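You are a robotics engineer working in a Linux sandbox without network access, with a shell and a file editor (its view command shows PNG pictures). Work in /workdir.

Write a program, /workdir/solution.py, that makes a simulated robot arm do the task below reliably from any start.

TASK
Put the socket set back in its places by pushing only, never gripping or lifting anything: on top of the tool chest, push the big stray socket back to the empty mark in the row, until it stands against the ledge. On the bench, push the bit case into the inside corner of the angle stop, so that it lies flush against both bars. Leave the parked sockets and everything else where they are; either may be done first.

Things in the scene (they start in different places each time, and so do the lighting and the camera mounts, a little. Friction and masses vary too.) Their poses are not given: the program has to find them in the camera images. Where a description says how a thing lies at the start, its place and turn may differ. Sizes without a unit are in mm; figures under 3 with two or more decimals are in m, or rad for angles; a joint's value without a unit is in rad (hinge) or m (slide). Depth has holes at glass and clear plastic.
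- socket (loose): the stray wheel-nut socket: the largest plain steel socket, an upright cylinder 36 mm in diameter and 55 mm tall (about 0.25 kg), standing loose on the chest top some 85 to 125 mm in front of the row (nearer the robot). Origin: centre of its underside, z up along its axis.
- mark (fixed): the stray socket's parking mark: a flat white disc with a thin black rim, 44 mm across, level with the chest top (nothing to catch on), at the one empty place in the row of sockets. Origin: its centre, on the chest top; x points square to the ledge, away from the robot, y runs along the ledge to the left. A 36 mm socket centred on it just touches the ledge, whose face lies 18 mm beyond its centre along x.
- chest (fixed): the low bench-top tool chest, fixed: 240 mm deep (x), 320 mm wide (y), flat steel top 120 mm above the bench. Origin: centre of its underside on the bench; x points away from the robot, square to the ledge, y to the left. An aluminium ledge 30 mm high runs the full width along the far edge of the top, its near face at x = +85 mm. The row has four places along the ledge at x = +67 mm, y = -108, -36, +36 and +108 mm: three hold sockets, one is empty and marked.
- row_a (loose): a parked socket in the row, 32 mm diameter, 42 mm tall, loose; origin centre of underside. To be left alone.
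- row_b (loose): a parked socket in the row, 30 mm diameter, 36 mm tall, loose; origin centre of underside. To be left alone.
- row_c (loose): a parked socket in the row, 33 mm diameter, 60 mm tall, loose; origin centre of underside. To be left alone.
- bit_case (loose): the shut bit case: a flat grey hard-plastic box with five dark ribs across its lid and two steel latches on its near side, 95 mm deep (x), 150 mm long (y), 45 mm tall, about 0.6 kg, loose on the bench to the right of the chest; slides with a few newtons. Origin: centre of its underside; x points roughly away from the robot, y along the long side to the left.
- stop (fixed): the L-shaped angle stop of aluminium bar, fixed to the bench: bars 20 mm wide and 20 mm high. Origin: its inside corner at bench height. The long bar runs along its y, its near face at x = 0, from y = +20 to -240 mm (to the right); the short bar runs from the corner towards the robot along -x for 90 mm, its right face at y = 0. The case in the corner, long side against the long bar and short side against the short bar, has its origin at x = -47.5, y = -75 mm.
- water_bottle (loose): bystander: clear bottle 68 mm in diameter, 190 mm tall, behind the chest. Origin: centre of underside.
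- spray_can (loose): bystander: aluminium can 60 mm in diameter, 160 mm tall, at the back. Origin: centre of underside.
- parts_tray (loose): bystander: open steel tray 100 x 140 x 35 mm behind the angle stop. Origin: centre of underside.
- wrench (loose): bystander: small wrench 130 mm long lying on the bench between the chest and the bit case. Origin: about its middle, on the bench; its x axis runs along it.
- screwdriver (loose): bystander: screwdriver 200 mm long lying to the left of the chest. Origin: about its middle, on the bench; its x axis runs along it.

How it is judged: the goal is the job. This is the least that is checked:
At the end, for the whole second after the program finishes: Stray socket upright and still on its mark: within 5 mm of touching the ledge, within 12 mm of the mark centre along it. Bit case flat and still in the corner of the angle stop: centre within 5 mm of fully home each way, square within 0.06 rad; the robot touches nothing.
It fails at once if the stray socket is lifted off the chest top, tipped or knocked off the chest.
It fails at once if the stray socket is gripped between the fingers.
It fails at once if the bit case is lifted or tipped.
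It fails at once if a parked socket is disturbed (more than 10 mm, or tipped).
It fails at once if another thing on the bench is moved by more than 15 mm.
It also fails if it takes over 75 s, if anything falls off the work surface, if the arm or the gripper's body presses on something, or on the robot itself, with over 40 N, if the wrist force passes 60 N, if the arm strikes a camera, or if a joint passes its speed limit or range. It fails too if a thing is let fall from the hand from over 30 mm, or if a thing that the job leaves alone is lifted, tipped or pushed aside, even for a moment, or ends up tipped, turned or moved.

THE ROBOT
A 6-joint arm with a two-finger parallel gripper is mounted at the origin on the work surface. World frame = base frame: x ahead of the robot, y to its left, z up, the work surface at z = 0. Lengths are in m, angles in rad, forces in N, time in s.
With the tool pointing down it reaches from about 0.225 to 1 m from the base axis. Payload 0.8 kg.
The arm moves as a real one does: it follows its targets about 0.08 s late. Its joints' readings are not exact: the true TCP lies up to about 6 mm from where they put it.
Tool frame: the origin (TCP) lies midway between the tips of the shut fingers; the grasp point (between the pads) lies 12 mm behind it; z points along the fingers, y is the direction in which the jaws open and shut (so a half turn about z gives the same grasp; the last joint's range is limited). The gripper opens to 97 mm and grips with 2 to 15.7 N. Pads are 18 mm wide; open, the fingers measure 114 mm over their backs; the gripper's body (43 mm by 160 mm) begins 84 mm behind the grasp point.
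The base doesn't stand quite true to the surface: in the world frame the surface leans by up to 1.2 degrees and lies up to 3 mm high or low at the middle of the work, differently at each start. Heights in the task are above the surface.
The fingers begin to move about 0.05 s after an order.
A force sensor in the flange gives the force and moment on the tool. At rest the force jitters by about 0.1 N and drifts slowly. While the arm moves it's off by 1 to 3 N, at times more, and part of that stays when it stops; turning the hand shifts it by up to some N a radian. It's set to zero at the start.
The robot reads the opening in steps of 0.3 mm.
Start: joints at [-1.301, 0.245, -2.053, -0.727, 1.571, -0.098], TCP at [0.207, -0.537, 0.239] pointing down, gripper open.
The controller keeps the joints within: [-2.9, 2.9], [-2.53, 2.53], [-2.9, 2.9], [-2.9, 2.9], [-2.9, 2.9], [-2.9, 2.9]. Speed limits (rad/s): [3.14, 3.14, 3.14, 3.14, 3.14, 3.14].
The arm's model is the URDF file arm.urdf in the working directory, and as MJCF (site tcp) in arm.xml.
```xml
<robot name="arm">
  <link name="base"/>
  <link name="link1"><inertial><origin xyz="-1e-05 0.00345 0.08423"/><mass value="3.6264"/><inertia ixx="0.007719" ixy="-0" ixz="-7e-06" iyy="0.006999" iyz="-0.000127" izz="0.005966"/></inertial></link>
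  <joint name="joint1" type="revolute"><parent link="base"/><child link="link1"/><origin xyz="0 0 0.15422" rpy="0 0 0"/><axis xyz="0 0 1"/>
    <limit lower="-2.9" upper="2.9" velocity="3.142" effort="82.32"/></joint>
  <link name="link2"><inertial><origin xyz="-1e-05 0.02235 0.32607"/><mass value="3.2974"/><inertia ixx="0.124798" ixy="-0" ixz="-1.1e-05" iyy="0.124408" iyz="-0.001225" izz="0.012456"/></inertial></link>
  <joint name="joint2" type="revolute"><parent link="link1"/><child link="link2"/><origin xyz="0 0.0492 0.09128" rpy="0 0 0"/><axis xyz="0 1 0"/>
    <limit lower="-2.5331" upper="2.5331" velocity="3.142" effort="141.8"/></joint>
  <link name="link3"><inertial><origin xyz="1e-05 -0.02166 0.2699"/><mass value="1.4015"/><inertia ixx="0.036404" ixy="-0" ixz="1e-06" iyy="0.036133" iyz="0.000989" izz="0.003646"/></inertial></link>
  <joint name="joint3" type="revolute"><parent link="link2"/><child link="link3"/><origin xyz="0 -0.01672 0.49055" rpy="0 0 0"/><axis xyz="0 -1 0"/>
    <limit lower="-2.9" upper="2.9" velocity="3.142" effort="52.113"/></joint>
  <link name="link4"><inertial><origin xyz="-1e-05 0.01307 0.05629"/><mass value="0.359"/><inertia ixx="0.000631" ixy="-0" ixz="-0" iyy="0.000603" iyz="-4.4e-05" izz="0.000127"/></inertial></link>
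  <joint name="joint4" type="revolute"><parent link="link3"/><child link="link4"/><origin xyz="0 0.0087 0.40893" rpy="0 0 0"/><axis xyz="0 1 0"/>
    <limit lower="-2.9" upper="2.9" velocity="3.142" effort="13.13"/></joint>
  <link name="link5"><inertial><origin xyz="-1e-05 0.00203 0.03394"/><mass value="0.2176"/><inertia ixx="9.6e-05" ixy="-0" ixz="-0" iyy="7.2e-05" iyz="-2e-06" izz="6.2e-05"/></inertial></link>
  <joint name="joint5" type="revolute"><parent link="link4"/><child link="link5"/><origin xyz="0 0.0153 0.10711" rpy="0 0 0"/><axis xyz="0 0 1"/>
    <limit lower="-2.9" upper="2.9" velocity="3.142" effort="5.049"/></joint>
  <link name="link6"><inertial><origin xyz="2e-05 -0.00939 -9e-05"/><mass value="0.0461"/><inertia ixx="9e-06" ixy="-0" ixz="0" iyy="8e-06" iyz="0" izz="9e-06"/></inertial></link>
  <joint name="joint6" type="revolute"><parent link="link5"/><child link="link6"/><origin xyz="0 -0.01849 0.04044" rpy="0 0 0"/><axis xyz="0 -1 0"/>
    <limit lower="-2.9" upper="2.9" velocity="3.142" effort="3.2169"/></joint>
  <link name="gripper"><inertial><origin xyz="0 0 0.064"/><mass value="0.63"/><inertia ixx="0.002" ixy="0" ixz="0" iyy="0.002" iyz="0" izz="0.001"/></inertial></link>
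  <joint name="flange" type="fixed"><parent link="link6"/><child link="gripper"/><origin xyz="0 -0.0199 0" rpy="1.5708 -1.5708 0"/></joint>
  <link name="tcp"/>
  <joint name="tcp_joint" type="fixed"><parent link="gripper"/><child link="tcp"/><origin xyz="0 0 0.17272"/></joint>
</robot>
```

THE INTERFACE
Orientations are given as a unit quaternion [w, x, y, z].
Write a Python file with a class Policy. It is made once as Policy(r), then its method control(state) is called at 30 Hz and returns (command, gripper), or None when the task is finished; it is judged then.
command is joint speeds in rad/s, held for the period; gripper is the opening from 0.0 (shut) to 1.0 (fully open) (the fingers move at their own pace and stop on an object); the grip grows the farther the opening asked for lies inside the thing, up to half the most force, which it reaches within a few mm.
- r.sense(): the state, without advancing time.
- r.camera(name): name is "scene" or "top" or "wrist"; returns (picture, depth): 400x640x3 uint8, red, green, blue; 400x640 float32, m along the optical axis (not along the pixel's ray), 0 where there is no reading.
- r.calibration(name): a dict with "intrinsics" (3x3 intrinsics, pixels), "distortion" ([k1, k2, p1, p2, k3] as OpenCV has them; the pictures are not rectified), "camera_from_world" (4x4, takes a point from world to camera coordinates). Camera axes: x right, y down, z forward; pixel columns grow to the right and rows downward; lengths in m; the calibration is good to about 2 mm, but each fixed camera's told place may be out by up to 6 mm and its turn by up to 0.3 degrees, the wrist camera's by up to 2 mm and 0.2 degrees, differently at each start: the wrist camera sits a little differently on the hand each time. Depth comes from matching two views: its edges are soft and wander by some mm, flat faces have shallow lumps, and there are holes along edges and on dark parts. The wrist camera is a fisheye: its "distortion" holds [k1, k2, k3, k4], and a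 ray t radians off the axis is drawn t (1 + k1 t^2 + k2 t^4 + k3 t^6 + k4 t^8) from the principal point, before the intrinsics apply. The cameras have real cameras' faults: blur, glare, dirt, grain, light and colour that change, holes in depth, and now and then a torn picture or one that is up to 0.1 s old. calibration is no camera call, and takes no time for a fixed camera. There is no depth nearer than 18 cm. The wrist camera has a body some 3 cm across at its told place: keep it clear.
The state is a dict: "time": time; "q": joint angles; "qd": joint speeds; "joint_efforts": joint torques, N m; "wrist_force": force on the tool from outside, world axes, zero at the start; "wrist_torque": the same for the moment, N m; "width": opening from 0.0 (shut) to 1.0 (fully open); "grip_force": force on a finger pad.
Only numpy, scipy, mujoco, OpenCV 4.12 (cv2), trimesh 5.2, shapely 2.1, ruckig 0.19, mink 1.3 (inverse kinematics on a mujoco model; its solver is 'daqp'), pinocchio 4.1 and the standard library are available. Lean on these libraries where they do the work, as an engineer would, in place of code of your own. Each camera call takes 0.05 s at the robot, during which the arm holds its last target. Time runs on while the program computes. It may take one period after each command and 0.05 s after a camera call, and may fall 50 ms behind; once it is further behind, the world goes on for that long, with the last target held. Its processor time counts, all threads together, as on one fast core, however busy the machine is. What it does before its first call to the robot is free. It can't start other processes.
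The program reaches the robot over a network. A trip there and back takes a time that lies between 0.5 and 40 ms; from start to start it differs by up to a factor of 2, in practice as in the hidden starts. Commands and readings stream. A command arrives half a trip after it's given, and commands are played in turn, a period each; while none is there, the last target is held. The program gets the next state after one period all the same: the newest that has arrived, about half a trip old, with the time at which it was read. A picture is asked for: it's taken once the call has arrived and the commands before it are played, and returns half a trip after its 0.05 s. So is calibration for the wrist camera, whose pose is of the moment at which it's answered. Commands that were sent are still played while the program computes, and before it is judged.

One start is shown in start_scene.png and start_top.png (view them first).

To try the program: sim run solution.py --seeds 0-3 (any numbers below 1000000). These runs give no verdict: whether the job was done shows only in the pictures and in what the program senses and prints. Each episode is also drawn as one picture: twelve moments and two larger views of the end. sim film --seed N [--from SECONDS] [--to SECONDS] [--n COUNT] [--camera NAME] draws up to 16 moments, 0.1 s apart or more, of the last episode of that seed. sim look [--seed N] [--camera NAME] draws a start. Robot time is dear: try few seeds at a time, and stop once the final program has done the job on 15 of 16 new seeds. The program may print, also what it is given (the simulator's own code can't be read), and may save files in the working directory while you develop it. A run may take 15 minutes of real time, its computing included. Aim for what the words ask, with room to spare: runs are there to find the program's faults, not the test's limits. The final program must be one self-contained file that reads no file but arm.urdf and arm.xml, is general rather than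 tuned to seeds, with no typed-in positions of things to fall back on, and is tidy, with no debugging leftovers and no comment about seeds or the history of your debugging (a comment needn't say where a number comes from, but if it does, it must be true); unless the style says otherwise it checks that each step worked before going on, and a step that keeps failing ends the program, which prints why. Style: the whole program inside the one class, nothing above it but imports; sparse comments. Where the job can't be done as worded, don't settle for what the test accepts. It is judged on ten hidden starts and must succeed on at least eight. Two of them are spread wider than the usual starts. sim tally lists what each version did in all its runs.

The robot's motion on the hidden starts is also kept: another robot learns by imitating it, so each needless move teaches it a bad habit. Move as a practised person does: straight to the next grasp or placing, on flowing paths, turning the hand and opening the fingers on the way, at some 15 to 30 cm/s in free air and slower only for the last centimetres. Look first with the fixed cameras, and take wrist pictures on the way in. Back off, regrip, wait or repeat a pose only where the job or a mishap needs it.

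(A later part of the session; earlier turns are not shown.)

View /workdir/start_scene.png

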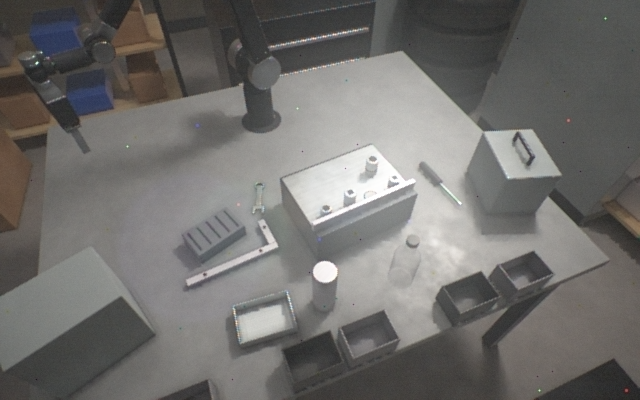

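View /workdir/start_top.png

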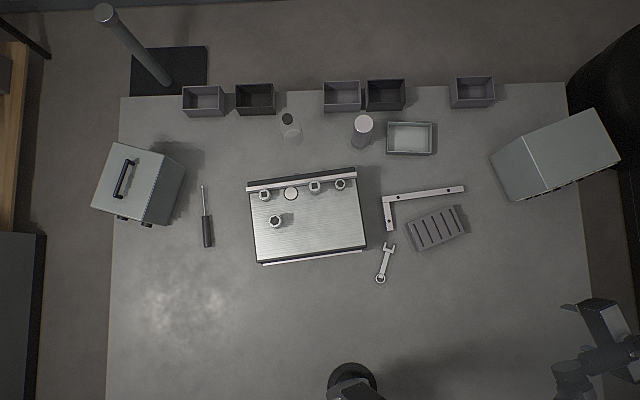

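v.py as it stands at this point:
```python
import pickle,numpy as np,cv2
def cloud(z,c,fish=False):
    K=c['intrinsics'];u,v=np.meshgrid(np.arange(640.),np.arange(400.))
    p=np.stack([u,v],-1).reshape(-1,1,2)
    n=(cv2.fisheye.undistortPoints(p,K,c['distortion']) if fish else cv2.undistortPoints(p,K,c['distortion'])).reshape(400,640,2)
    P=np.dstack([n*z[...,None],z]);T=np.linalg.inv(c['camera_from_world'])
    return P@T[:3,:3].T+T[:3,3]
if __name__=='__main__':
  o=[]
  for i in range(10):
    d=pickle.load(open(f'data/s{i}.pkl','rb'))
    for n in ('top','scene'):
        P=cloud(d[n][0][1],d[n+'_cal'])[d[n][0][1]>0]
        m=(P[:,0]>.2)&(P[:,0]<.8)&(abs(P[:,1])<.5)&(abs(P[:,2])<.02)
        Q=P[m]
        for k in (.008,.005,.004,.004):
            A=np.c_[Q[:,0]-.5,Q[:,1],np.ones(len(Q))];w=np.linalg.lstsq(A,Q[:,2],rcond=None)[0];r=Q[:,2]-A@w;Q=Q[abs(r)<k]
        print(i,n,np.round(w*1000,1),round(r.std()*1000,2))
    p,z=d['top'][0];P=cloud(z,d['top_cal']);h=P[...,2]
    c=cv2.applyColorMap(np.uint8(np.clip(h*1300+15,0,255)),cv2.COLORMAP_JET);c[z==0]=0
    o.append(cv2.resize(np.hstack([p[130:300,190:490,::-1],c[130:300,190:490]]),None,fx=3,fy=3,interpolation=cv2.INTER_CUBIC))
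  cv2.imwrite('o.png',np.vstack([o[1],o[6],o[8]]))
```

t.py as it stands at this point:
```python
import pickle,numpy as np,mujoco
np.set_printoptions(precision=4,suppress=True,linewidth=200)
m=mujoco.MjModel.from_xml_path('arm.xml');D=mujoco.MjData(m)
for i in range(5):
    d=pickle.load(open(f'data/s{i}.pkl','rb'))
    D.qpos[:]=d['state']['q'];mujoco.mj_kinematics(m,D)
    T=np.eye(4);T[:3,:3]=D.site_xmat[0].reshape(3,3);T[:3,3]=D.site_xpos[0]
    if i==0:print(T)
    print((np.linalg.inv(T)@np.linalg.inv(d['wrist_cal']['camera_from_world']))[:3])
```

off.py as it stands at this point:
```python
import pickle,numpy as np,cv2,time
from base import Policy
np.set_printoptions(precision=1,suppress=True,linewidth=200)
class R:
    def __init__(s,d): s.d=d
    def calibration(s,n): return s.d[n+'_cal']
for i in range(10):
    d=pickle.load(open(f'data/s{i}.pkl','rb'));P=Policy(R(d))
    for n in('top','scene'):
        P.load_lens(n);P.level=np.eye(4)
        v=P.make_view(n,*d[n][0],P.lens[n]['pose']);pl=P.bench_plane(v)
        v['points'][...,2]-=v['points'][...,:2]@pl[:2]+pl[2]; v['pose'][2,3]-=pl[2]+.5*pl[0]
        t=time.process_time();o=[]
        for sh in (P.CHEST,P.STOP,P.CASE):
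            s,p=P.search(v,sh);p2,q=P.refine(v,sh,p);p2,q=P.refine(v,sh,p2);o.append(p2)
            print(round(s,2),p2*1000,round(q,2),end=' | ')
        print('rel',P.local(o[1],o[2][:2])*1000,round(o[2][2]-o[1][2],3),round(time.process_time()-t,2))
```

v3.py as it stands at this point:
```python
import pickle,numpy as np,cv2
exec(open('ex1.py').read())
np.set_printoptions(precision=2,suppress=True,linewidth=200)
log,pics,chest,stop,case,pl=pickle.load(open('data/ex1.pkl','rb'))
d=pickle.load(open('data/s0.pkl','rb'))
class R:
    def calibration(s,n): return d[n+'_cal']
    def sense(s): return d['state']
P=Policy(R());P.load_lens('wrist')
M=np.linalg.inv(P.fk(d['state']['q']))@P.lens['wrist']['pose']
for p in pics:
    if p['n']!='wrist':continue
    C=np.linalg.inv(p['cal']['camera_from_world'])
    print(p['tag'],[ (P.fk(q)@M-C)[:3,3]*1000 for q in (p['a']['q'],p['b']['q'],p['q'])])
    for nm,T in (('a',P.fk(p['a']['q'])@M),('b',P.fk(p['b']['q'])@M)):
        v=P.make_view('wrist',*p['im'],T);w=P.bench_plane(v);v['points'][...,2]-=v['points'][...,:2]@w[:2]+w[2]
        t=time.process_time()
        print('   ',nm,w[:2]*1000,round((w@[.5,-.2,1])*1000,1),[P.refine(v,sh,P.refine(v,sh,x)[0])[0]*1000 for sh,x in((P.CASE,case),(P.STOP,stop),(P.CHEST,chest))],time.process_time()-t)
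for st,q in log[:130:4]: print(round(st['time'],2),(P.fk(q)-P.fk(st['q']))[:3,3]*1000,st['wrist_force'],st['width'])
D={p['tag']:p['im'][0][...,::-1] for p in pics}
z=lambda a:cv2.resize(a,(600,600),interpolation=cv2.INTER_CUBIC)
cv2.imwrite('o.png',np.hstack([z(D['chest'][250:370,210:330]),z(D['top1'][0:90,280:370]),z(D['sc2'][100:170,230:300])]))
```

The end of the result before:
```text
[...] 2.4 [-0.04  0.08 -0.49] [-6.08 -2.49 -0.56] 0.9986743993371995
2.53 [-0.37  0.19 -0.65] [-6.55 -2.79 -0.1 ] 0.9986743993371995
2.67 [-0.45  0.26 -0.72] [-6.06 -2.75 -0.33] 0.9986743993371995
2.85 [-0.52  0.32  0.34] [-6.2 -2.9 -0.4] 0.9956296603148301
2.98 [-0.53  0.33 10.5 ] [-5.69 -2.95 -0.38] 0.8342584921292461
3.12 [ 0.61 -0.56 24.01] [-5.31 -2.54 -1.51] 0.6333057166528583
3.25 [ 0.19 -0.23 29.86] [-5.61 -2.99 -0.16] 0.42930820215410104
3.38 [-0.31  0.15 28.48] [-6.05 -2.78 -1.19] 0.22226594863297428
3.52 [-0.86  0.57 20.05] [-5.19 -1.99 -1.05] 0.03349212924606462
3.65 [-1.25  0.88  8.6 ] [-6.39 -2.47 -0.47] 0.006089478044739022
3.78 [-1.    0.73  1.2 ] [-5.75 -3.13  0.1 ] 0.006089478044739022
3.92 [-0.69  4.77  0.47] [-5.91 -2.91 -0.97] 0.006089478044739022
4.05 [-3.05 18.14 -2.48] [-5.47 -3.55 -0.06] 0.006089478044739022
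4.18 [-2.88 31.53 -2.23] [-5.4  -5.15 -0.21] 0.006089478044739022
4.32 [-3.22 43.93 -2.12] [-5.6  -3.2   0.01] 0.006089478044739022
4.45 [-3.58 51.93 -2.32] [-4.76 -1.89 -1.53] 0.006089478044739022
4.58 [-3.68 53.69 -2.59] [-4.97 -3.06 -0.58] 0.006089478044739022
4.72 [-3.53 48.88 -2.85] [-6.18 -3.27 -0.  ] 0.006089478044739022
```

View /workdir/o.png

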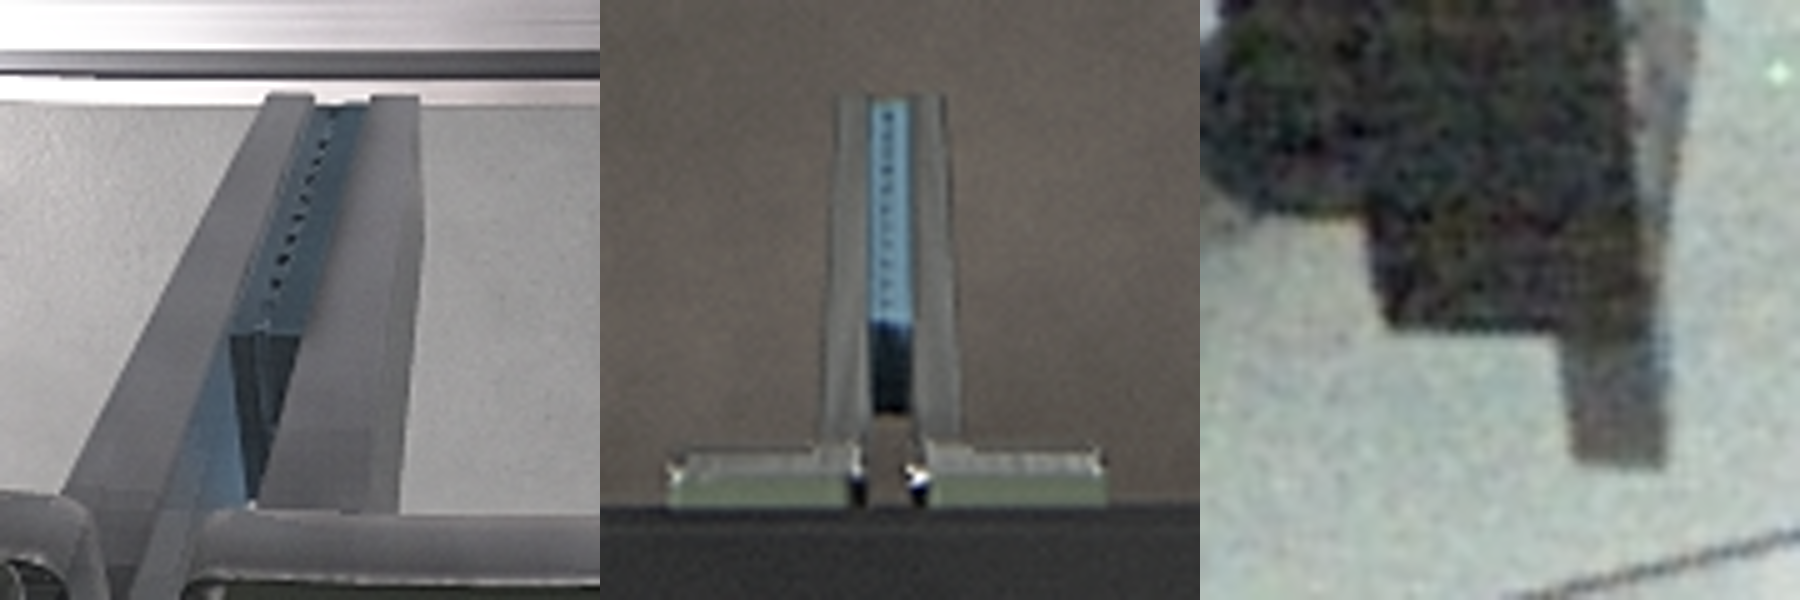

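```bash
cd /workdir; cat > v4.py <<'E'
exec(open('v3.py').read().split('for p in pics')[0])
o=[]
for tag in ('chest','chest2'):
    p=[p for p in pics if p['tag']==tag][0]
    v=P.make_view('wrist',*p['im'],P.fk(p['a']['q'])@M)
    pts=v['points'].reshape(-1,3);l=P.local(chest,pts[:,:2])
    m=(abs(l[:,0]+.02)<.08)&(abs(l[:,1])<.15)
    c=np.median(pts[m&(pts[:,2]>.165)&(l[:,0]<.02)],0);z=np.median(pts[m,2]);print(c*1000,z)
    for cc,zz in((c[:2],c[2]),(P.place(chest,[.06,-.036]),z-.001)):
        g=P.grid(-.03,.03,-.03,.03,.000125)+cc
        o.append(cv2.remap(v['grey'],P.project(v,g,zz),None,cv2.INTER_CUBIC))
cv2.imwrite('o.png',np.hstack(o))
E
python v4.py
```

View /workdir/o.png

```text
[518.9  139.97 174.7 ] 0.11951929
[517.58 138.56 174.32] 0.119213045
[ WARN:0@0.661] global loadsave.cpp:1063 imwrite_ Unsupported depth image for selected encoder is fallbacked to CV_8U.
```

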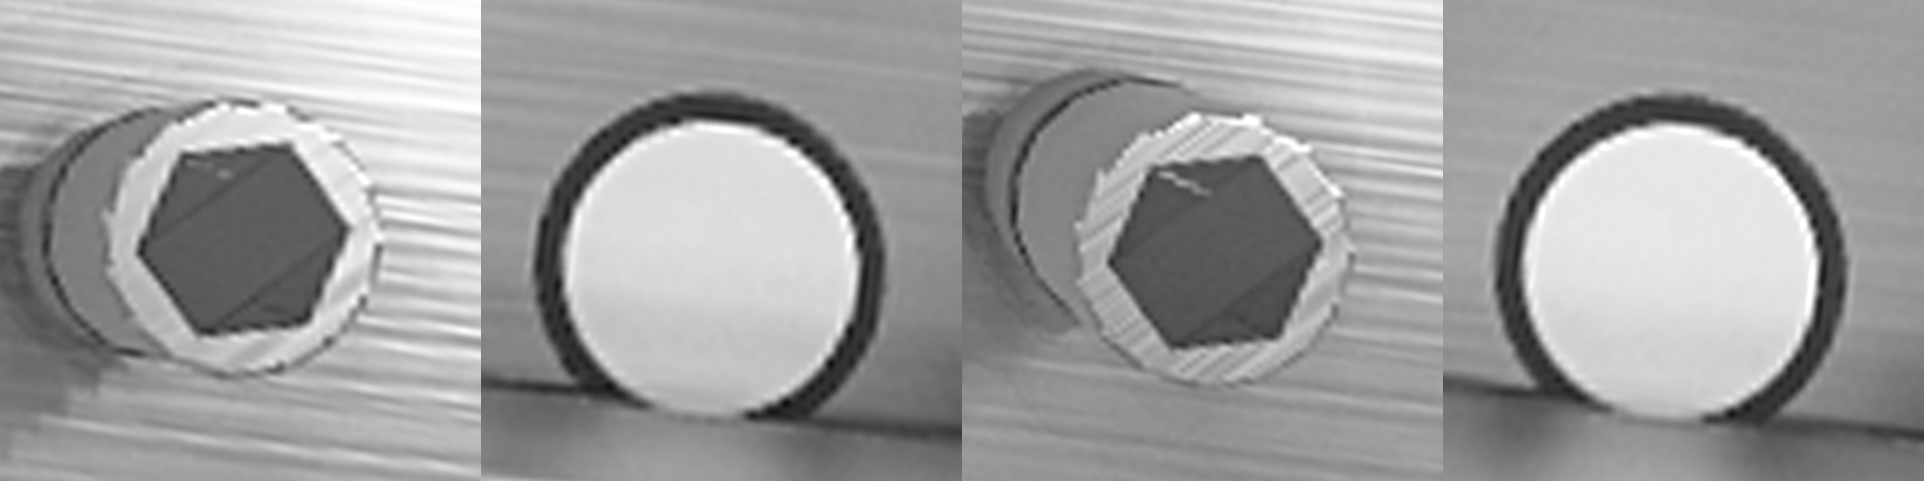

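```bash
cd /workdir; cat > t.py <<'E'
import pickle,numpy as np,cv2
from v import cloud
o=[]
for i in (2,4,5):
    d=pickle.load(open(f'data/s{i}.pkl','rb'))
    P=np.vstack([cloud(d[n][0][1],d[n+'_cal'])[d[n][0][1]>0] for n in('top','scene')])
    P=P[np.argsort(P[:,2])];P=P[(P[:,0]>0)&(P[:,0]<1)&(abs(P[:,1])<.8)&(P[:,2]>-.02)]
    H=np.zeros((250,400));H[((1-P[:,0])*250).astype(int),((.8-P[:,1])*250).astype(int)]=P[:,2]
    c=cv2.resize(cv2.applyColorMap(np.uint8(np.clip(H*800,0,255)),cv2.COLORMAP_JET),None,fx=2,fy=2,interpolation=0)
    c[::50]=255;c[:,::50]=255;o.append(c)
    for s in(-1,1):
        Q=P[(P[:,0]>.4)&(P[:,0]<.75)&(s*P[:,1]>.45)&(P[:,2]>.06)];print(Q[np.argsort(s*Q[:,1])[10]],np.percentile(Q[:,2],98))
cv2.imwrite('o.png',np.vstack(o))
E
python t.py
```

View /workdir/o.png

```text
[ 0.69646772 -0.46972606  0.08904262] 0.22453004452958997
[0.67677626 0.50972185 0.12545172] 0.19868588306904753
[ 0.69270601 -0.46123088  0.17312597] 0.2179749699467133
[0.69132979 0.5159203  0.10227761] 0.1930610717694133
[ 0.68928567 -0.47069838  0.17732396] 0.21766706117097076
[0.6825914  0.51076477 0.15229005] 0.20722832528133364
```

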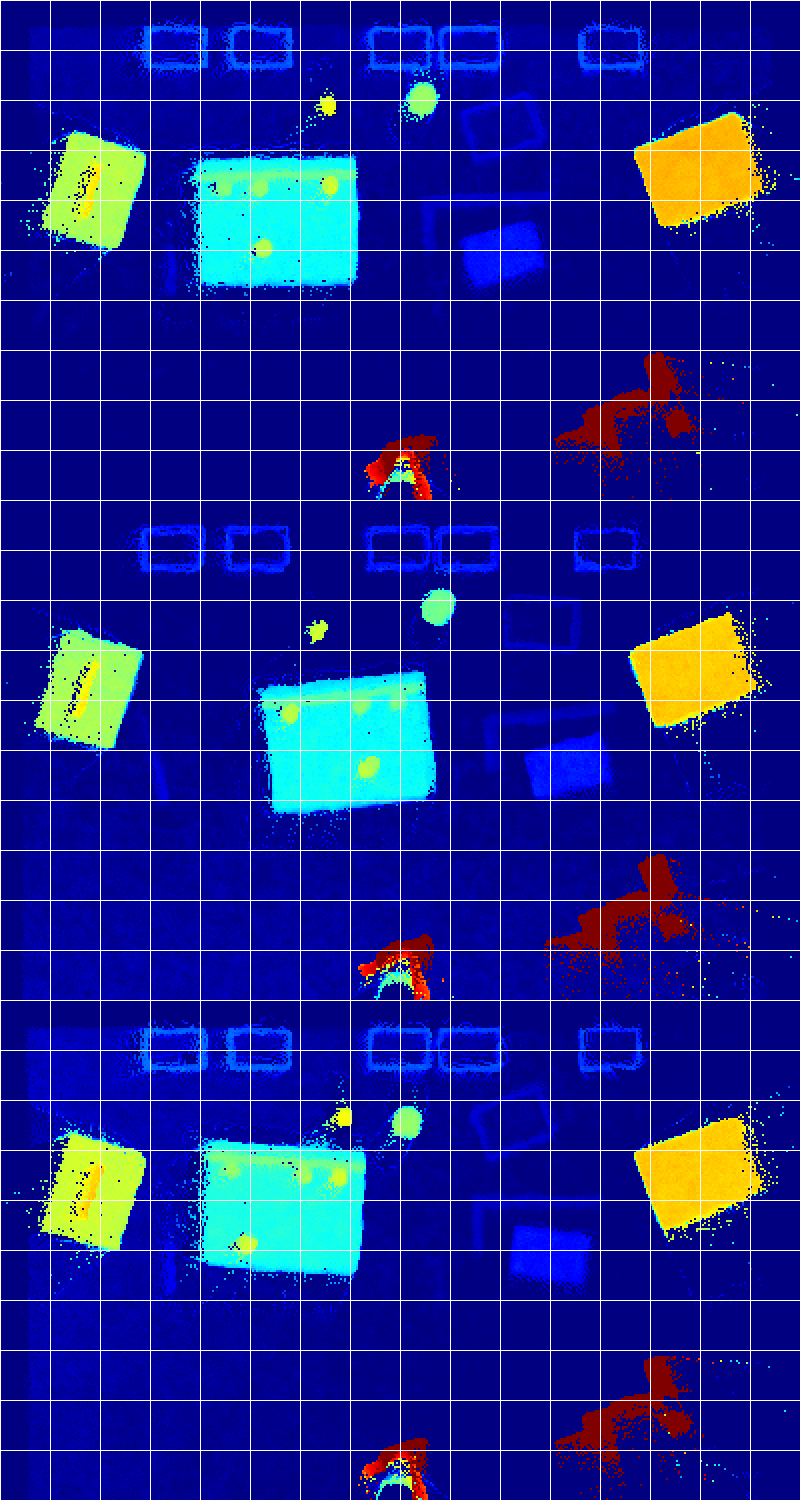

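```bash
cd /workdir; cat > solution.py <<'E'
import cv2
import mujoco
import numpy as np
from scipy.interpolate import CubicHermiteSpline
from scipy.optimize import least_squares
from scipy.spatial.transform import Rotation


class Policy:
    """Pushes the bit case into the angle stop, then the stray socket onto its mark.

    Everything is worked out in a frame in which the bench is z = 0. A thing's pose is (x, y, yaw).
    The hand's pose is (x, y, z, heading, lean): it pushes along its heading, finger tips leading.
    """

    DT = 1 / 30
    EXPOSURE = 0.05

    # An outline is a list of rectangles (x0, x1, y0, y1); 'cut' is the height at which it is traced.
    CHEST = dict(height=0.120, cut=0.060, boxes=[(-0.120, 0.120, -0.160, 0.160)])
    CASE = dict(height=0.045, cut=0.031, boxes=[(-0.0475, 0.0475, -0.075, 0.075)])
    STOP = dict(height=0.020, cut=0.010, boxes=[(0.0, 0.020, -0.240, 0.020), (-0.090, 0.020, 0.0, 0.020)])
    CASE_HALF = np.array([0.0475, 0.075])
    ROW = np.array([(0.067, y) for y in (-0.108, -0.036, 0.036, 0.108)])
    DECK = CHEST["height"]
    SOCKET_RADIUS, SOCKET_TOP = 0.018, DECK + 0.055
    HEX_APOTHEM, RIM_RADIUS, RIM_WIDTH = 0.0114, 0.02025, 0.0035

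    FINGER = 0.009
    CASE_SPREAD = 0.53
    CASE_Z, SOCKET_Z, CLEAR_Z = 0.015, DECK + 0.012, 0.215
    LEAN = 0.12
    TRAVEL, DESCENT, PUSH, CREEP, TURN = 0.27, 0.14, 0.06, 0.012, 1.5
    MAX_JOINT_SPEED, BUMP_FORCE = 2.4, 25.0
    TRIES = 3

    def __init__(self, r):
        cv2.setNumThreads(1)
        self.r = r
        self.model = mujoco.MjModel.from_xml_path("arm.xml")
        self.data = mujoco.MjData(self.model)
        self.level = np.eye(4)
        self.lift = 0.0
        self.opening = self.CASE_SPREAD
        self.smoothing = np.hanning(14)[1:-1] / np.hanning(14).sum()
        self.templates = self.make_templates()
        self.state = r.sense()
        self.target = np.array(self.state["q"], float)
        self.forces = []
        self.lenses = {name: self.load_lens(name) for name in ("top", "scene", "wrist")}
        self.mount = np.linalg.inv(self.forward(self.target)) @ self.lenses["wrist"]["pose"]
        self.steps = self.job()

    def control(self, state):
        self.state = state
        self.forces = self.forces[-29:] + [np.array(state["wrist_force"])]
        try:
            goal = self.inverse(next(self.steps))
        except StopIteration:
            return None
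        except RuntimeError as error:
            print(f"Giving up: {error}")
            return None
        speed = (goal - self.target) / self.DT
        speed /= max(1.0, np.abs(speed).max() / self.MAX_JOINT_SPEED)
        self.target = self.target + speed * self.DT
        return speed, self.opening

    def job(self):
        self.survey()
        self.trail = np.tile(self.hand_pose(self.target), (len(self.smoothing), 1))
        yield from self.seat_case()
        yield from self.park_socket()
        print("Done: the case is in the corner and the socket is on its mark.")

    # ---- the bit case

    def seat_case(self):
        yield from self.descend_to_case()
        for _ in range(self.TRIES):
            yield from self.push_case()
            if (yield from self.rise_and_check_case()):
                return
            yield from self.descend_to_case()
        raise RuntimeError("the bit case will not stay in the corner of the stop")

    def behind_case(self, z):
        x, y = self.local(self.stop, self.case[:2])
        skew = self.case[2] - self.stop[2]
        y -= self.CASE_HALF[0] * np.sin(skew)
        x -= self.CASE_HALF[0] + 0.035 * abs(np.sin(skew)) + self.FINGER + 0.018
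        return np.r_[self.place(self.stop, (x, y)), z, self.stop[2], self.LEAN]

    def descend_to_case(self):
        yield from self.glide(self.behind_case(0.125), self.TRAVEL)
        yield from self.descend(self.behind_case, (0.055, 0.025), self.CASE_Z, self.find_case)

    def push_case(self):
        """Two spread fingers square the case against the long bar, then slide it along to the short one."""
        depth, length = self.CASE_HALF
        y = self.local(self.stop, self.trail[-1, :2])[1]
        yield from self.push_home(self.beside_stop((-2 * depth - self.FINGER, y), 0.0, self.LEAN), "long bar")
        corner = np.array([-2 * depth, y - length])
        for share in np.linspace(0.125, 1, 8):
            turn = share * np.pi / 2
            offset = self.rot(turn) @ (-self.FINGER - 0.016, length - share * (length + depth))
            yield from self.glide(self.beside_stop(corner + offset, turn, self.LEAN * (1 - 0.7 * share)), 0.2)
        # Aiming slightly into the long bar keeps the case against it.
        home = (-depth + 0.001, -2 * length - self.FINGER)
        yield from self.push_home(self.beside_stop(home, np.pi / 2, 0.3 * self.LEAN), "short bar")

    def beside_stop(self, xy, turn, lean):
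        return np.r_[self.place(self.stop, xy), self.CASE_Z, self.stop[2] + turn, lean]

    def push_home(self, home, bar):
        """Pushes briskly to just short of home, then creeps on until the bar is felt."""
        ahead = np.r_[self.unit(home[3]), 0, 0, 0]
        felt = self.feeler(home[3], 10.0)
        if not ((yield from self.glide(home - 0.005 * ahead, self.PUSH, felt))
                or (yield from self.glide(home + 0.012 * ahead, self.CREEP, felt))):
            print(f"The case did not come up against the {bar}.")

    def rise_and_check_case(self):
        here = self.trail[-1].copy()
        back = np.r_[here[:2] - 0.012 * self.unit(here[3]), here[2] + 0.004, here[3:]]
        yield from self.glide(back, 0.1)
        for z in (0.15, 0.17, 0.19):
            yield from self.glide(np.r_[here[:2], z, here[3] - 3 * (z - 0.05), self.LEAN], 0.2)
            if self.find_case() is not None:
                gap = -self.local(self.stop, self.case[:2]) - self.CASE_HALF
                skew = self.case[2] - self.stop[2]
                print(f"Case: {gap[0] * 1000:.1f} and {gap[1] * 1000:.1f} mm from the bars, {skew:.3f} rad askew.")
                return gap.max() < 0.0035 and abs(skew) < 0.04
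        raise RuntimeError("the bit case cannot be seen after pushing it")

    def find_case(self):
        """Updates the case and the stop from a wrist picture; returns the bench's height error, or None."""
        view = self.look("wrist")
        lift = self.flatten(view, 0.0, view["hand"][:2], 0.25)
        if lift is None:
            return None
        stop = self.refine(view, self.STOP, self.stop)
        case = self.refine(view, self.CASE, self.search(view, self.CASE, self.case[:2], 0.2, self.stop[2], 0.48))
        if stop is None or case is None:
            return None
        self.stop, self.case = stop, case
        return lift

    # ---- the socket

    def park_socket(self):
        self.opening = 0.0
        for _ in range(self.TRIES):
            yield from self.descend_to_socket()
            yield from self.push_socket()
            if (yield from self.rise_and_check_socket()):
                return
        raise RuntimeError("the socket will not come onto its mark")

    def course(self, socket):
        """Heading on which to push: straight at the mark, or on an arc that stays clear of the row."""
        x, y = -self.local(self.mark, socket)
        bearing = np.arctan2(y, max(x, 0.004))
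        limit = np.interp(x, (0.005, 0.02, 0.04), (0.9, 0.9, 1.6))
        return self.mark[2] + np.clip(2 * bearing - np.clip(bearing, -0.5, 0.5), -limit, limit)

    def against_socket(self, socket, heading, gap, z):
        return np.r_[socket - (self.SOCKET_RADIUS + self.FINGER + gap) * self.unit(heading), z, heading, self.LEAN]

    def behind_socket(self, z):
        return self.against_socket(self.socket, self.course(self.socket), 0.016, z)

    def descend_to_socket(self):
        here, above = self.trail[-1], self.behind_socket(self.CLEAR_Z)
        # Be above the sockets by the time the fingers reach the chest.
        line = np.linspace(here, above, 30)
        entry = line[np.argmax(self.outside(self.CHEST, self.local(self.chest, line[:, :2])) < 0.04)]
        yield from self.glide(np.r_[entry[:2], self.CLEAR_Z, entry[3:]], self.TRAVEL)
        yield from self.glide(above, self.TRAVEL)
        yield from self.descend(self.behind_socket, (self.DECK + 0.05, self.DECK + 0.022), self.SOCKET_Z, self.find_socket)

    def push_socket(self):
        """Steers the socket to the mark on the flat of the shut fingers, then creeps on until the ledge is felt."""
        socket, heading = self.socket.copy(), self.trail[-1, 3]
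        blocked = self.feeler(heading, 12.0)
        yield from self.glide(self.against_socket(socket, heading, 0.0, self.SOCKET_Z), self.PUSH, blocked)
        step, unwatched, misses = self.PUSH * self.DT, 0.015, 0
        while (left := (self.mark[:2] - socket) @ self.unit(heading)) > 0.006:
            if unwatched > 0.032 and left > 0.012:
                offset = self.socket_offset()
                misses = misses + 1 if offset is None else 0
                if misses > 2 or (offset is not None and abs(offset) > 0.011):
                    return
                socket += (offset or 0.0) * self.unit(heading + np.pi / 2)
                unwatched = 0.0 if offset is not None else 0.024
            if left > 0.018:
                heading += np.clip(self.course(socket) - heading, -0.8 * self.DT, 0.8 * self.DT)
            socket += step * self.unit(heading)
            unwatched += step
            if (yield from self.advance(self.against_socket(socket, heading, 0.0, self.SOCKET_Z), blocked)):
                return
        end = self.against_socket(socket, heading, -left - 0.007, self.SOCKET_Z)
        if not (yield from self.glide(end, self.CREEP, self.feeler(heading, 4.0))):
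            print("The socket did not come up against the ledge.")

    def socket_offset(self):
        """How far the socket being pushed stands to the left of the fingers, or None if it isn't seen."""
        view = self.look("wrist")
        hand = np.r_[view["hand"][:2], view["hand"][3]]
        expected = self.place(hand, (self.SOCKET_RADIUS + self.FINGER, 0))
        socket = self.match(view, "hexagon", expected, self.SOCKET_TOP + self.lift, 0.016)
        if socket is None:
            return None
        self.socket = socket
        return self.local(hand, socket)[1]

    def rise_and_check_socket(self):
        here = self.trail[-1].copy()
        socket = here[:2] + (self.SOCKET_RADIUS + self.FINGER) * self.unit(here[3])
        yield from self.glide(self.against_socket(socket, here[3], 0.014, here[2] + 0.003), 0.1)
        yield from self.glide(self.against_socket(socket, here[3], 0.024, self.DECK + 0.075), self.DESCENT)
        yield from self.settle()
        for _ in range(self.TRIES):
            seen = self.match(self.look("wrist"), "hexagon", socket, self.SOCKET_TOP + self.lift, 0.03)
            if seen is not None:
                self.socket = seen
                x, y = self.local(self.mark, seen)
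                print(f"Socket: {-x * 1000:.1f} mm from the ledge, {y * 1000:.1f} mm along it from the mark.")
                return -x < 0.0035 and abs(y) < 0.008
        raise RuntimeError("the socket cannot be seen after pushing it")

    def find_socket(self):
        """Updates the socket and the mark from a wrist picture; returns the chest's height error, or None."""
        view = self.look("wrist")
        lift = self.flatten(view, self.DECK, view["hand"][:2], 0.16)
        if lift is None:
            return None
        socket = self.match(view, "hexagon", self.socket, self.SOCKET_TOP, 0.025)
        if socket is None:
            return None
        # The mark is sought where the socket's shift puts it, and is left there if it is hidden.
        expected = self.mark[:2] + socket - self.socket
        mark = self.match(view, "rim", expected, self.DECK, 0.014)
        self.socket, self.mark[:2] = socket, expected if mark is None else mark
        return lift

    # ---- motion

    def descend(self, spot, looks, z_end, find):
        """Comes down on spot(z), correcting it with wrist pictures taken on the way."""
        lifts = []
        for z in looks:
            yield from self.glide(spot(z), self.DESCENT)
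            lifts.append(find())
        for _ in range(self.TRIES):
            if lifts[-1] is None:
                yield from self.glide(spot(looks[0] + 0.04), self.DESCENT)
                yield from self.settle()
                lifts.append(find())
        if lifts[-1] is None:
            raise RuntimeError("the wrist camera cannot find the thing to be pushed")
        # A late picture shows the surface too far away, so the highest reading is the one to trust.
        lift = max(value for value in lifts if value is not None)
        self.trail[:, 2] += self.lift - lift
        self.lift = lift
        yield from self.glide(spot(z_end), 0.1)

    def glide(self, goal, speed, until=None):
        """Leads the hand on a straight line to goal; returns True if until() cut the move short."""
        start = self.trail[-1].copy()
        seconds = max(np.linalg.norm(goal[:3] - start[:3]) / speed, abs(goal[3] - start[3]) / self.TURN)
        for pose in np.linspace(start, goal, int(np.ceil(seconds / self.DT)) + 1)[1:]:
            if (yield from self.advance(pose, until)):
                return True
        return False

    def advance(self, pose, until=None):
        """The hand follows a running mean of the poses it is led through, which rounds all corners."""
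        if np.linalg.norm(self.forces[-1] - self.forces[0]) > self.BUMP_FORCE:
            raise RuntimeError("the hand has run into something")
        if until is not None and until():
            self.trail[:] = self.smoothing @ self.trail
            return True
        self.trail = np.vstack([self.trail[1:], pose])
        yield self.smoothing @ self.trail + (0, 0, self.lift, 0, 0)
        return False

    def settle(self):
        for _ in range(len(self.trail) + 1):
            yield from self.advance(self.trail[-1])

    def feeler(self, heading, newtons):
        """A test for whether the force against the heading has grown by so much from now on."""
        base = np.median(self.forces[-12:], axis=0)
        return lambda: (base - np.mean(self.forces[-2:], axis=0))[:2] @ self.unit(heading) > newtons

    def forward(self, q):
        self.data.qpos[:] = q
        mujoco.mj_kinematics(self.model, self.data)
        mujoco.mj_comPos(self.model, self.data)
        site, tcp = self.data.site("tcp"), np.eye(4)
        tcp[:3, :3], tcp[:3, 3] = site.xmat.reshape(3, 3), site.xpos
        return tcp

    def inverse(self, hand):
        turn = self.level[:3, :3] @ Rotation.from_euler("ZYX", (hand[3], -hand[4], np.pi)).as_matrix()
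        position = self.level[:3] @ np.r_[hand[:3], 1]
        q, jacobian = self.target.copy(), np.zeros((6, 6))
        for _ in range(3):
            tcp = self.forward(q)
            mujoco.mj_jacSite(self.model, self.data, jacobian[:3], jacobian[3:], self.model.site("tcp").id)
            error = np.r_[position - tcp[:3, 3], Rotation.from_matrix(turn @ tcp[:3, :3].T).as_rotvec()]
            q += np.linalg.solve(jacobian.T @ jacobian + 1e-5 * np.eye(6), jacobian.T @ error)
        if np.any(np.abs(q) > self.model.jnt_range[:, 1] - 0.03):
            raise RuntimeError("the next pose is beyond a joint's range")
        return q

    def hand_pose(self, q):
        tcp = np.linalg.inv(self.level) @ self.forward(q)
        return np.r_[tcp[:3, 3], np.arctan2(tcp[1, 0], tcp[0, 0]), np.arcsin(tcp[2, 0])]

    # ---- seeing

    def survey(self):
        """Finds the bench, the chest, the stop, the case, the socket and the mark with the fixed cameras."""
        for names in (("top", "scene"), ("scene", "top")) * 2:
            self.level = np.eye(4)
            views = [self.look(name) for name in names]
            if any(self.flatten(view, 0.0, (0.5, 0.0), 0.45) is None for view in views):
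                continue
            tilt = Rotation.from_matrix([view["plane"][:3, :3] for view in views]).mean()
            self.level[:3, :3] = tilt.as_matrix()
            self.level[:3, 3] = np.mean([view["plane"][:3, 3] for view in views], axis=0)
            fits = []
            for shape in (self.CHEST, self.STOP, self.CASE):
                guess = self.search(views[0], shape, (0.55, -0.05), 0.55, 0.0, 0.72)
                fits.append([self.refine(view, shape, guess) for view in views])
            if any(pose is None for poses in fits for pose in poses):
                continue
            self.chest, self.stop, self.case = np.mean(fits, axis=1)
            if self.read_row(views, fits[0]):
                return
        raise RuntimeError("the fixed cameras cannot find the chest, the socket, the stop and the case")

    def read_row(self, views, chests):
        """The stray socket is the tall thing in front of the row; the mark is at the row's emptiest place."""
        cells = self.grid(-0.115, 0.081, -0.156, 0.156, 0.002)

        def filled(z, low):
            h = np.array([self.heights(view, self.place(chest, cells), z) for view, chest in zip(views, chests)])
            return (h > low).sum(0) / np.maximum(np.isfinite(h).sum(0), 1)

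        disc = np.linalg.norm(self.grid(-0.016, 0.016, -0.016, 0.016, 0.002), axis=-1) <= 0.016
        tall = cv2.filter2D(filled(self.SOCKET_TOP, self.SOCKET_TOP - 0.015), -1, disc / disc.sum())
        tall[cells[..., 0] > self.ROW[0, 0] - 0.025] = 0
        if tall.max() < 0.5:
            return False
        socket = cells[tall > 0.95 * tall.max()].mean(0)
        taken = filled(self.DECK + 0.04, self.DECK + 0.022)
        apart = np.linalg.norm(cells - socket, axis=-1) > 0.024
        use = [taken[apart & (np.linalg.norm(cells - place, axis=-1) < 0.011)].mean() for place in self.ROW]
        self.socket = self.place(self.chest, socket)
        self.mark = np.r_[self.place(self.chest, self.ROW[np.argmin(use)]), self.chest[2]]
        return np.diff(np.sort(use))[0] > 0.2

    def load_lens(self, name):
        calibration, fisheye = self.r.calibration(name), name == "wrist"
        matrix, distortion = np.array(calibration["intrinsics"]), np.array(calibration["distortion"], float)
        step = 2 if fisheye else 1
        pixels = np.dstack(np.meshgrid(np.arange(0.0, 640, step), np.arange(0.0, 400, step)))
        undistort = cv2.fisheye.undistortPoints if fisheye else cv2.undistortPoints
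        xy = undistort(pixels.reshape(-1, 1, 2), matrix, distortion).reshape(pixels.shape)
        return dict(matrix=matrix, distortion=distortion, step=step, fisheye=fisheye,
                    pose=np.linalg.inv(calibration["camera_from_world"]),
                    rays=np.dstack([xy, np.ones(xy.shape[:2])]).astype(np.float32))

    def look(self, name):
        """Takes a picture; the view holds it with its points and the poses of camera and hand at that moment."""
        lens, before = self.lenses[name], self.r.sense()
        picture, depth = self.r.camera(name)
        after = self.r.sense()
        q = after["q"]
        if after["time"] > before["time"]:
            motion = CubicHermiteSpline(*([state[key] for state in (before, after)] for key in ("time", "q", "qd")))
            q = motion(max(after["time"] - self.EXPOSURE, before["time"]))
        pose = np.linalg.inv(self.level) @ (self.forward(q) @ self.mount if name == "wrist" else lens["pose"])
        depth = depth[::lens["step"], ::lens["step"]]
        points = cv2.transform(lens["rays"] * np.where(depth > 0, depth, np.nan)[..., None], pose[:3])
        grey = cv2.cvtColor(picture, cv2.COLOR_RGB2GRAY).astype(np.float32)
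        return dict(lens=lens, pose=pose, hand=self.hand_pose(q), points=points, grey=grey)

    def flatten(self, view, z, centre, radius):
        """Shifts and tilts the view to put the surface around centre at height z; returns how high it lay."""
        p = view["points"][::3, ::3].reshape(-1, 3) - (*centre, z)
        p = p[(np.hypot(p[:, 0], p[:, 1]) < radius) & (abs(p[:, 2]) < 0.035)]
        if len(p) < 300:
            return None
        basis, plane = np.c_[p[:, :2], np.ones(len(p))], np.array([0, 0, np.median(p[:, 2])])
        for band in (0.01, 0.007, 0.005, 0.004):
            keep = abs(basis @ plane - p[:, 2]) < band
            plane = np.linalg.lstsq(basis[keep], p[keep, 2], rcond=None)[0]
        if np.hypot(*plane[:2]) > 0.05 or keep.mean() < 0.4:
            return None
        view["plane"] = np.eye(4)
        view["plane"][:3, :3] = Rotation.from_rotvec((plane[1], -plane[0], 0)).as_matrix()
        view["plane"][:3, 3] = np.r_[centre, z + plane[2]] - view["plane"][:3, :3] @ np.r_[centre, z]
        undo = np.linalg.inv(view["plane"])
        view["pose"], view["points"] = undo @ view["pose"], cv2.transform(view["points"], undo[:3])
        return plane[2]

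    def search(self, view, shape, centre, radius, yaw, spread):
        """The rough pose at which the outline best covers a patch of its height, or None."""
        step, height = 0.005, shape["height"]
        cells = self.grid(-radius, radius, -radius, radius, step) + centre
        top = np.float32(abs(self.heights(view, cells, height) - height) < 0.006 + 0.12 * height)
        half = step * (1.25 * np.abs(shape["boxes"]).max() // step + 4)
        patch = self.grid(-half, half, -half, half, step)
        best, pose = 0.5, None
        for angle in yaw + np.arange(-spread, spread + 0.01, 0.08):
            d = self.outside(shape, patch @ self.rot(angle))
            inner, ring = d < 0, (d > 0.004) & (d < 0.016)
            scores = cv2.filter2D(top, -1, inner / inner.sum() - ring / ring.sum(), borderType=cv2.BORDER_CONSTANT)
            _, score, _, (j, i) = cv2.minMaxLoc(scores)
            if score > best:
                best, pose = score, np.r_[cells[i, j], angle]
        return pose

    def refine(self, view, shape, pose):
        """Fits the outline to the edge in the depth picture; None if the two don't agree."""
        if pose is None:
            return None
        height, cut, eye = shape["height"], shape["cut"], view["pose"][:3, 3]
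        p = view["points"].reshape(-1, 3)
        p = p[(abs(p[:, 0] - pose[0]) < 0.28) & (abs(p[:, 1] - pose[1]) < 0.28) & (p[:, 2] < height + 0.012)]
        slope = (p[:, :2] - eye[:2]) / (p[:, 2:] - eye[2])
        # A ray reads above the cut if it is inside the outline at the top or at the cut.
        hits = np.stack([eye[:2] + slope * (z - eye[2]) for z in (height, cut)])
        high = np.clip((p[:, 2] - cut) / (0.4 * (height - cut)), -1, 1)
        for band, softness in ((0.022, 0.006), (0.01, 0.002)):
            near = np.flatnonzero(abs(self.outside(shape, self.local(pose, hits)).min(0)) < band)
            if len(near) < 200:
                return None
            near = near[::len(near) // 1500 + 1]
            rays, seen = hits[:, near], high[near]
            fit = least_squares(lambda x: np.tanh(-self.outside(shape, self.local(x, rays)).min(0) / softness) - seen,
                                pose, x_scale=(0.002, 0.002, 0.02), loss="soft_l1", f_scale=0.5, ftol=1e-3, max_nfev=10)
            pose = fit.x
        return pose if np.mean(abs(fit.fun) < 1) > 0.8 else None

    def make_templates(self):
        """Edge directions round the dark hexagon on the socket, at several turns, and round the mark's rim."""
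        def edges(distance):
            weight = np.exp(-0.5 * (distance / 0.0005) ** 2)
            return np.float32(np.dstack(np.gradient(distance, 0.0005)) * (weight / weight.sum())[..., None])

        cells = self.grid(-0.024, 0.024, -0.024, 0.024, 0.0005)
        sides = [self.unit(turn + np.arange(6) * np.pi / 3) for turn in np.arange(8) * np.pi / 24]
        return dict(hexagon=[edges((cells @ normals).max(-1) - self.HEX_APOTHEM) for normals in sides],
                    rim=[edges(abs(np.linalg.norm(cells, axis=-1) - self.RIM_RADIUS) - self.RIM_WIDTH / 2)])

    def match(self, view, name, centre, z, radius):
        """Where the named figure lies at height z within radius of centre, or None."""
        half = radius + 0.024
        cells = self.grid(-half, half, -half, half, 0.0005) + centre
        patch = cv2.remap(view["grey"], self.project(view, cells, z), None, cv2.INTER_LINEAR)
        slope = np.dstack(np.gradient(cv2.GaussianBlur(patch, (0, 0), 1.2)))
        slope /= np.linalg.norm(slope, axis=-1, keepdims=True) + 1.5
        scores = np.max([cv2.matchTemplate(slope, t, cv2.TM_CCORR) for t in self.templates[name]], axis=0)
        _, score, _, (j, i) = cv2.minMaxLoc(scores)
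        margin = (len(cells) - len(scores)) // 2
        return cells[i + margin, j + margin] if score > 0.35 else None

    def project(self, view, xy, z):
        lens, pose = view["lens"], view["pose"]
        p = (np.dstack([xy, np.full(xy.shape[:2], z)]) - pose[:3, 3]) @ pose[:3, :3]
        flat, k = p[..., :2] / p[..., 2:], lens["distortion"]
        r = np.linalg.norm(flat, axis=-1, keepdims=True) + 1e-9
        if lens["fisheye"]:
            scale = np.arctan(r) / r * np.polyval([*k[::-1], 1], np.arctan(r) ** 2)
        else:
            scale = np.polyval([k[4], k[1], k[0], 1], r ** 2)
        return np.float32(flat * scale * np.diag(lens["matrix"])[:2] + lens["matrix"][:2, 2])

    def heights(self, view, xy, z):
        """The heights read along the rays that pass through the points xy at height z."""
        pixels = self.project(view, xy, z) / view["lens"]["step"]
        return cv2.remap(view["points"][..., 2].copy(), pixels, None, cv2.INTER_NEAREST, borderValue=np.nan)

    # ---- plane geometry

    @staticmethod
    def unit(angle):
        return np.array([np.cos(angle), np.sin(angle)])

    @staticmethod
    def rot(angle):
        return np.array([[np.cos(angle), -np.sin(angle)], [np.sin(angle), np.cos(angle)]])

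    @staticmethod
    def grid(x0, x1, y0, y1, step):
        xs, ys = np.arange(x0, x1 + step / 2, step), np.arange(y0, y1 + step / 2, step)
        return np.dstack(np.meshgrid(xs, ys, indexing="ij"))

    @staticmethod
    def outside(shape, p):
        """Signed distance from the outline, negative inside."""
        x, y = p[..., 0], p[..., 1]
        return np.min([np.maximum(np.maximum(x0 - x, x - x1), np.maximum(y0 - y, y - y1))
                       for x0, x1, y0, y1 in shape["boxes"]], axis=0)

    def place(self, pose, p):
        return np.asarray(p) @ self.rot(pose[2]).T + pose[:2]

    def local(self, pose, p):
        return (np.asarray(p) - pose[:2]) @ self.rot(pose[2])
E
cat > off.py <<'E'
import pickle,numpy as np,cv2,time
from solution import Policy
np.set_printoptions(precision=1,suppress=True,linewidth=200)
class R:
    def __init__(s,d): s.d=d;s.n=0
    def calibration(s,n): return s.d[n+'_cal']
    def sense(s): return s.d['state']
    def camera(s,n): s.n+=1; return s.d[n][(s.n//2)%3]
for i in range(10):
    r=R(pickle.load(open(f'data/s{i}.pkl','rb')));t0=time.process_time();P=Policy(r);t=time.process_time();P.survey()
    print(r.n,P.stop*1000,P.local(P.stop,P.case[:2])*1000,P.local(P.chest,P.mark[:2])*1000,P.local(P.mark,P.socket)*1000,round(P.course(P.socket)-P.mark[2],2),round(t-t0,2),round(time.process_time()-t,2))
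E
python off.py
cat > mkdev.sh <<'X'
cat solution.py > dev.py; cat >> dev.py <<'E'

import pickle,time,sys
np.set_printoptions(precision=1,suppress=True,linewidth=200)
Base=Policy
class Rec:
    def __init__(s,r): s.r=r;s.pics=[]
    def sense(s): return s.r.sense()
    def calibration(s,n): return s.r.calibration(n)
    def camera(s,n):
        o=s.r.camera(n);s.pics.append(o);return o
class Policy(Base):
    def __init__(s,r):
        s.log=[];s.views=[];s.ev=[];s.id=time.time_ns()%10**10;s.fn='/workdir/data/r_%d.pkl'%s.id;print(s.fn)
        Base.__init__(s,Rec(r))
    def look(s,n):
        v=Base.look(s,n);s.views.append(dict(n=n,t=s.state['time'],pose=v['pose'].copy(),hand=v['hand'],im=s.r.pics[-1],lift=s.lift));return v
    def survey(s):
        Base.survey(s);print('survey',len(s.views),'stop',s.stop*1e3,'case',s.local(s.stop,s.case[:2])*1e3,round(s.case[2]-s.stop[2],2),'mark',s.mark*1e3,'sock',s.local(s.mark,s.socket)*1e3)
    def find_case(s):
        l=Base.find_case(s);print(' fc t=%.1f z=%.0f'%(s.state['time'],s.views[-1]['hand'][2]*1e3),l and round(l*1e3,1),s.stop*1e3,s.case*1e3);return l
    def find_socket(s):
        l=Base.find_socket(s);print(' fs t=%.1f z=%.0f'%(s.state['time'],s.views[-1]['hand'][2]*1e3),l and round(l*1e3,1),s.socket*1e3,s.mark*1e3,s.sc[-2:]);return l
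    sc=[]
    def match(s,*a):
        o=cv2.minMaxLoc
        def f(x):
            r=o(x);s.sc=s.sc+[round(r[1],2)];return r
        cv2.minMaxLoc=f
        try: return Base.match(s,*a)
        finally: cv2.minMaxLoc=o
    def socket_offset(s):
        o=Base.socket_offset(s);h=s.views[-1]['hand'];print(' so t=%.1f'%s.state['time'],s.local(np.r_[h[:2],h[3]],s.socket)*1e3,s.local(s.mark,s.socket)*1e3,round(h[3]-s.mark[2],2),s.sc[-1]);return o
    def feeler(s,h,n):
        f=Base.feeler(s,h,n)
        def g():
            r=f()
            if r:
                p=s.hand_pose(s.state['q'])[:2]
                print(' felt',n,'t=%.1f'%s.state['time'],(s.local(s.stop,p) if s.opening else s.local(s.mark,p+.027*s.unit(h)))*1e3)
            return r
        return g
    def control(s,st):
        o=Base.control(s,st)
        if hasattr(s,'trail'): s.log.append((st,s.hand_pose(st['q']),s.hand_pose(s.target)))
        if o is None: pickle.dump(dict(log=s.log,views=s.views,lenses=s.lenses,level=s.level,stop=s.stop,mark=s.mark,chest=s.chest,case=s.case,socket=s.socket),open(s.fn,'wb'))
        return o
E
X
sh mkdev.sh
```

```text
2 [ 648.  -148.8   36.2] [ -92.2 -124.8] [ 67. -36.] [-81.3  92.9] -1.2 0.08 0.36
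2 [574.5 -12.2 -62.2] [ -96.8 -118.1] [  67. -108.] [-29.  18.] -0.61 0.07 0.34
2 [584.6 -64.   48.1] [ -99.9 -136.5] [ 67. -36.] [-115.3   62.2] -0.49 0.07 0.32
2 [ 512.  -228.8  -92.7] [-105.5 -108.1] [  67. -108.] [-97.  34.] -0.34 0.07 0.34
2 [ 548.  -190.1  105.9] [ -96.5 -137.3] [67. 36.] [-120.9  -70.7] 0.56 0.07 0.33
2 [ 585.7 -165.     6. ] [ -96.7 -131.7] [67. 36.] [-142.4   29.1] -0.2 0.07 0.32
2 [ 568.5  -94.7 -121.5] [ -89.6 -140.2] [ 67. 108.] [-33.7 -15.7] 0.44 0.09 0.33
2 [ 606.8 -177.    -6.8] [ -95.2 -127.2] [  67. -108.] [-99. 107.] -1.15 0.09 0.34
2 [ 559.5 -188.7  -19.8] [ -92.8 -131.5] [ 67. -36.] [-30.3   8.2] -0.26 0.09 0.34
2 [575.3 -69.3 -97. ] [-100.9 -115.9] [ 67. 108.] [-97. -90.] 1.0 0.09 0.31
```

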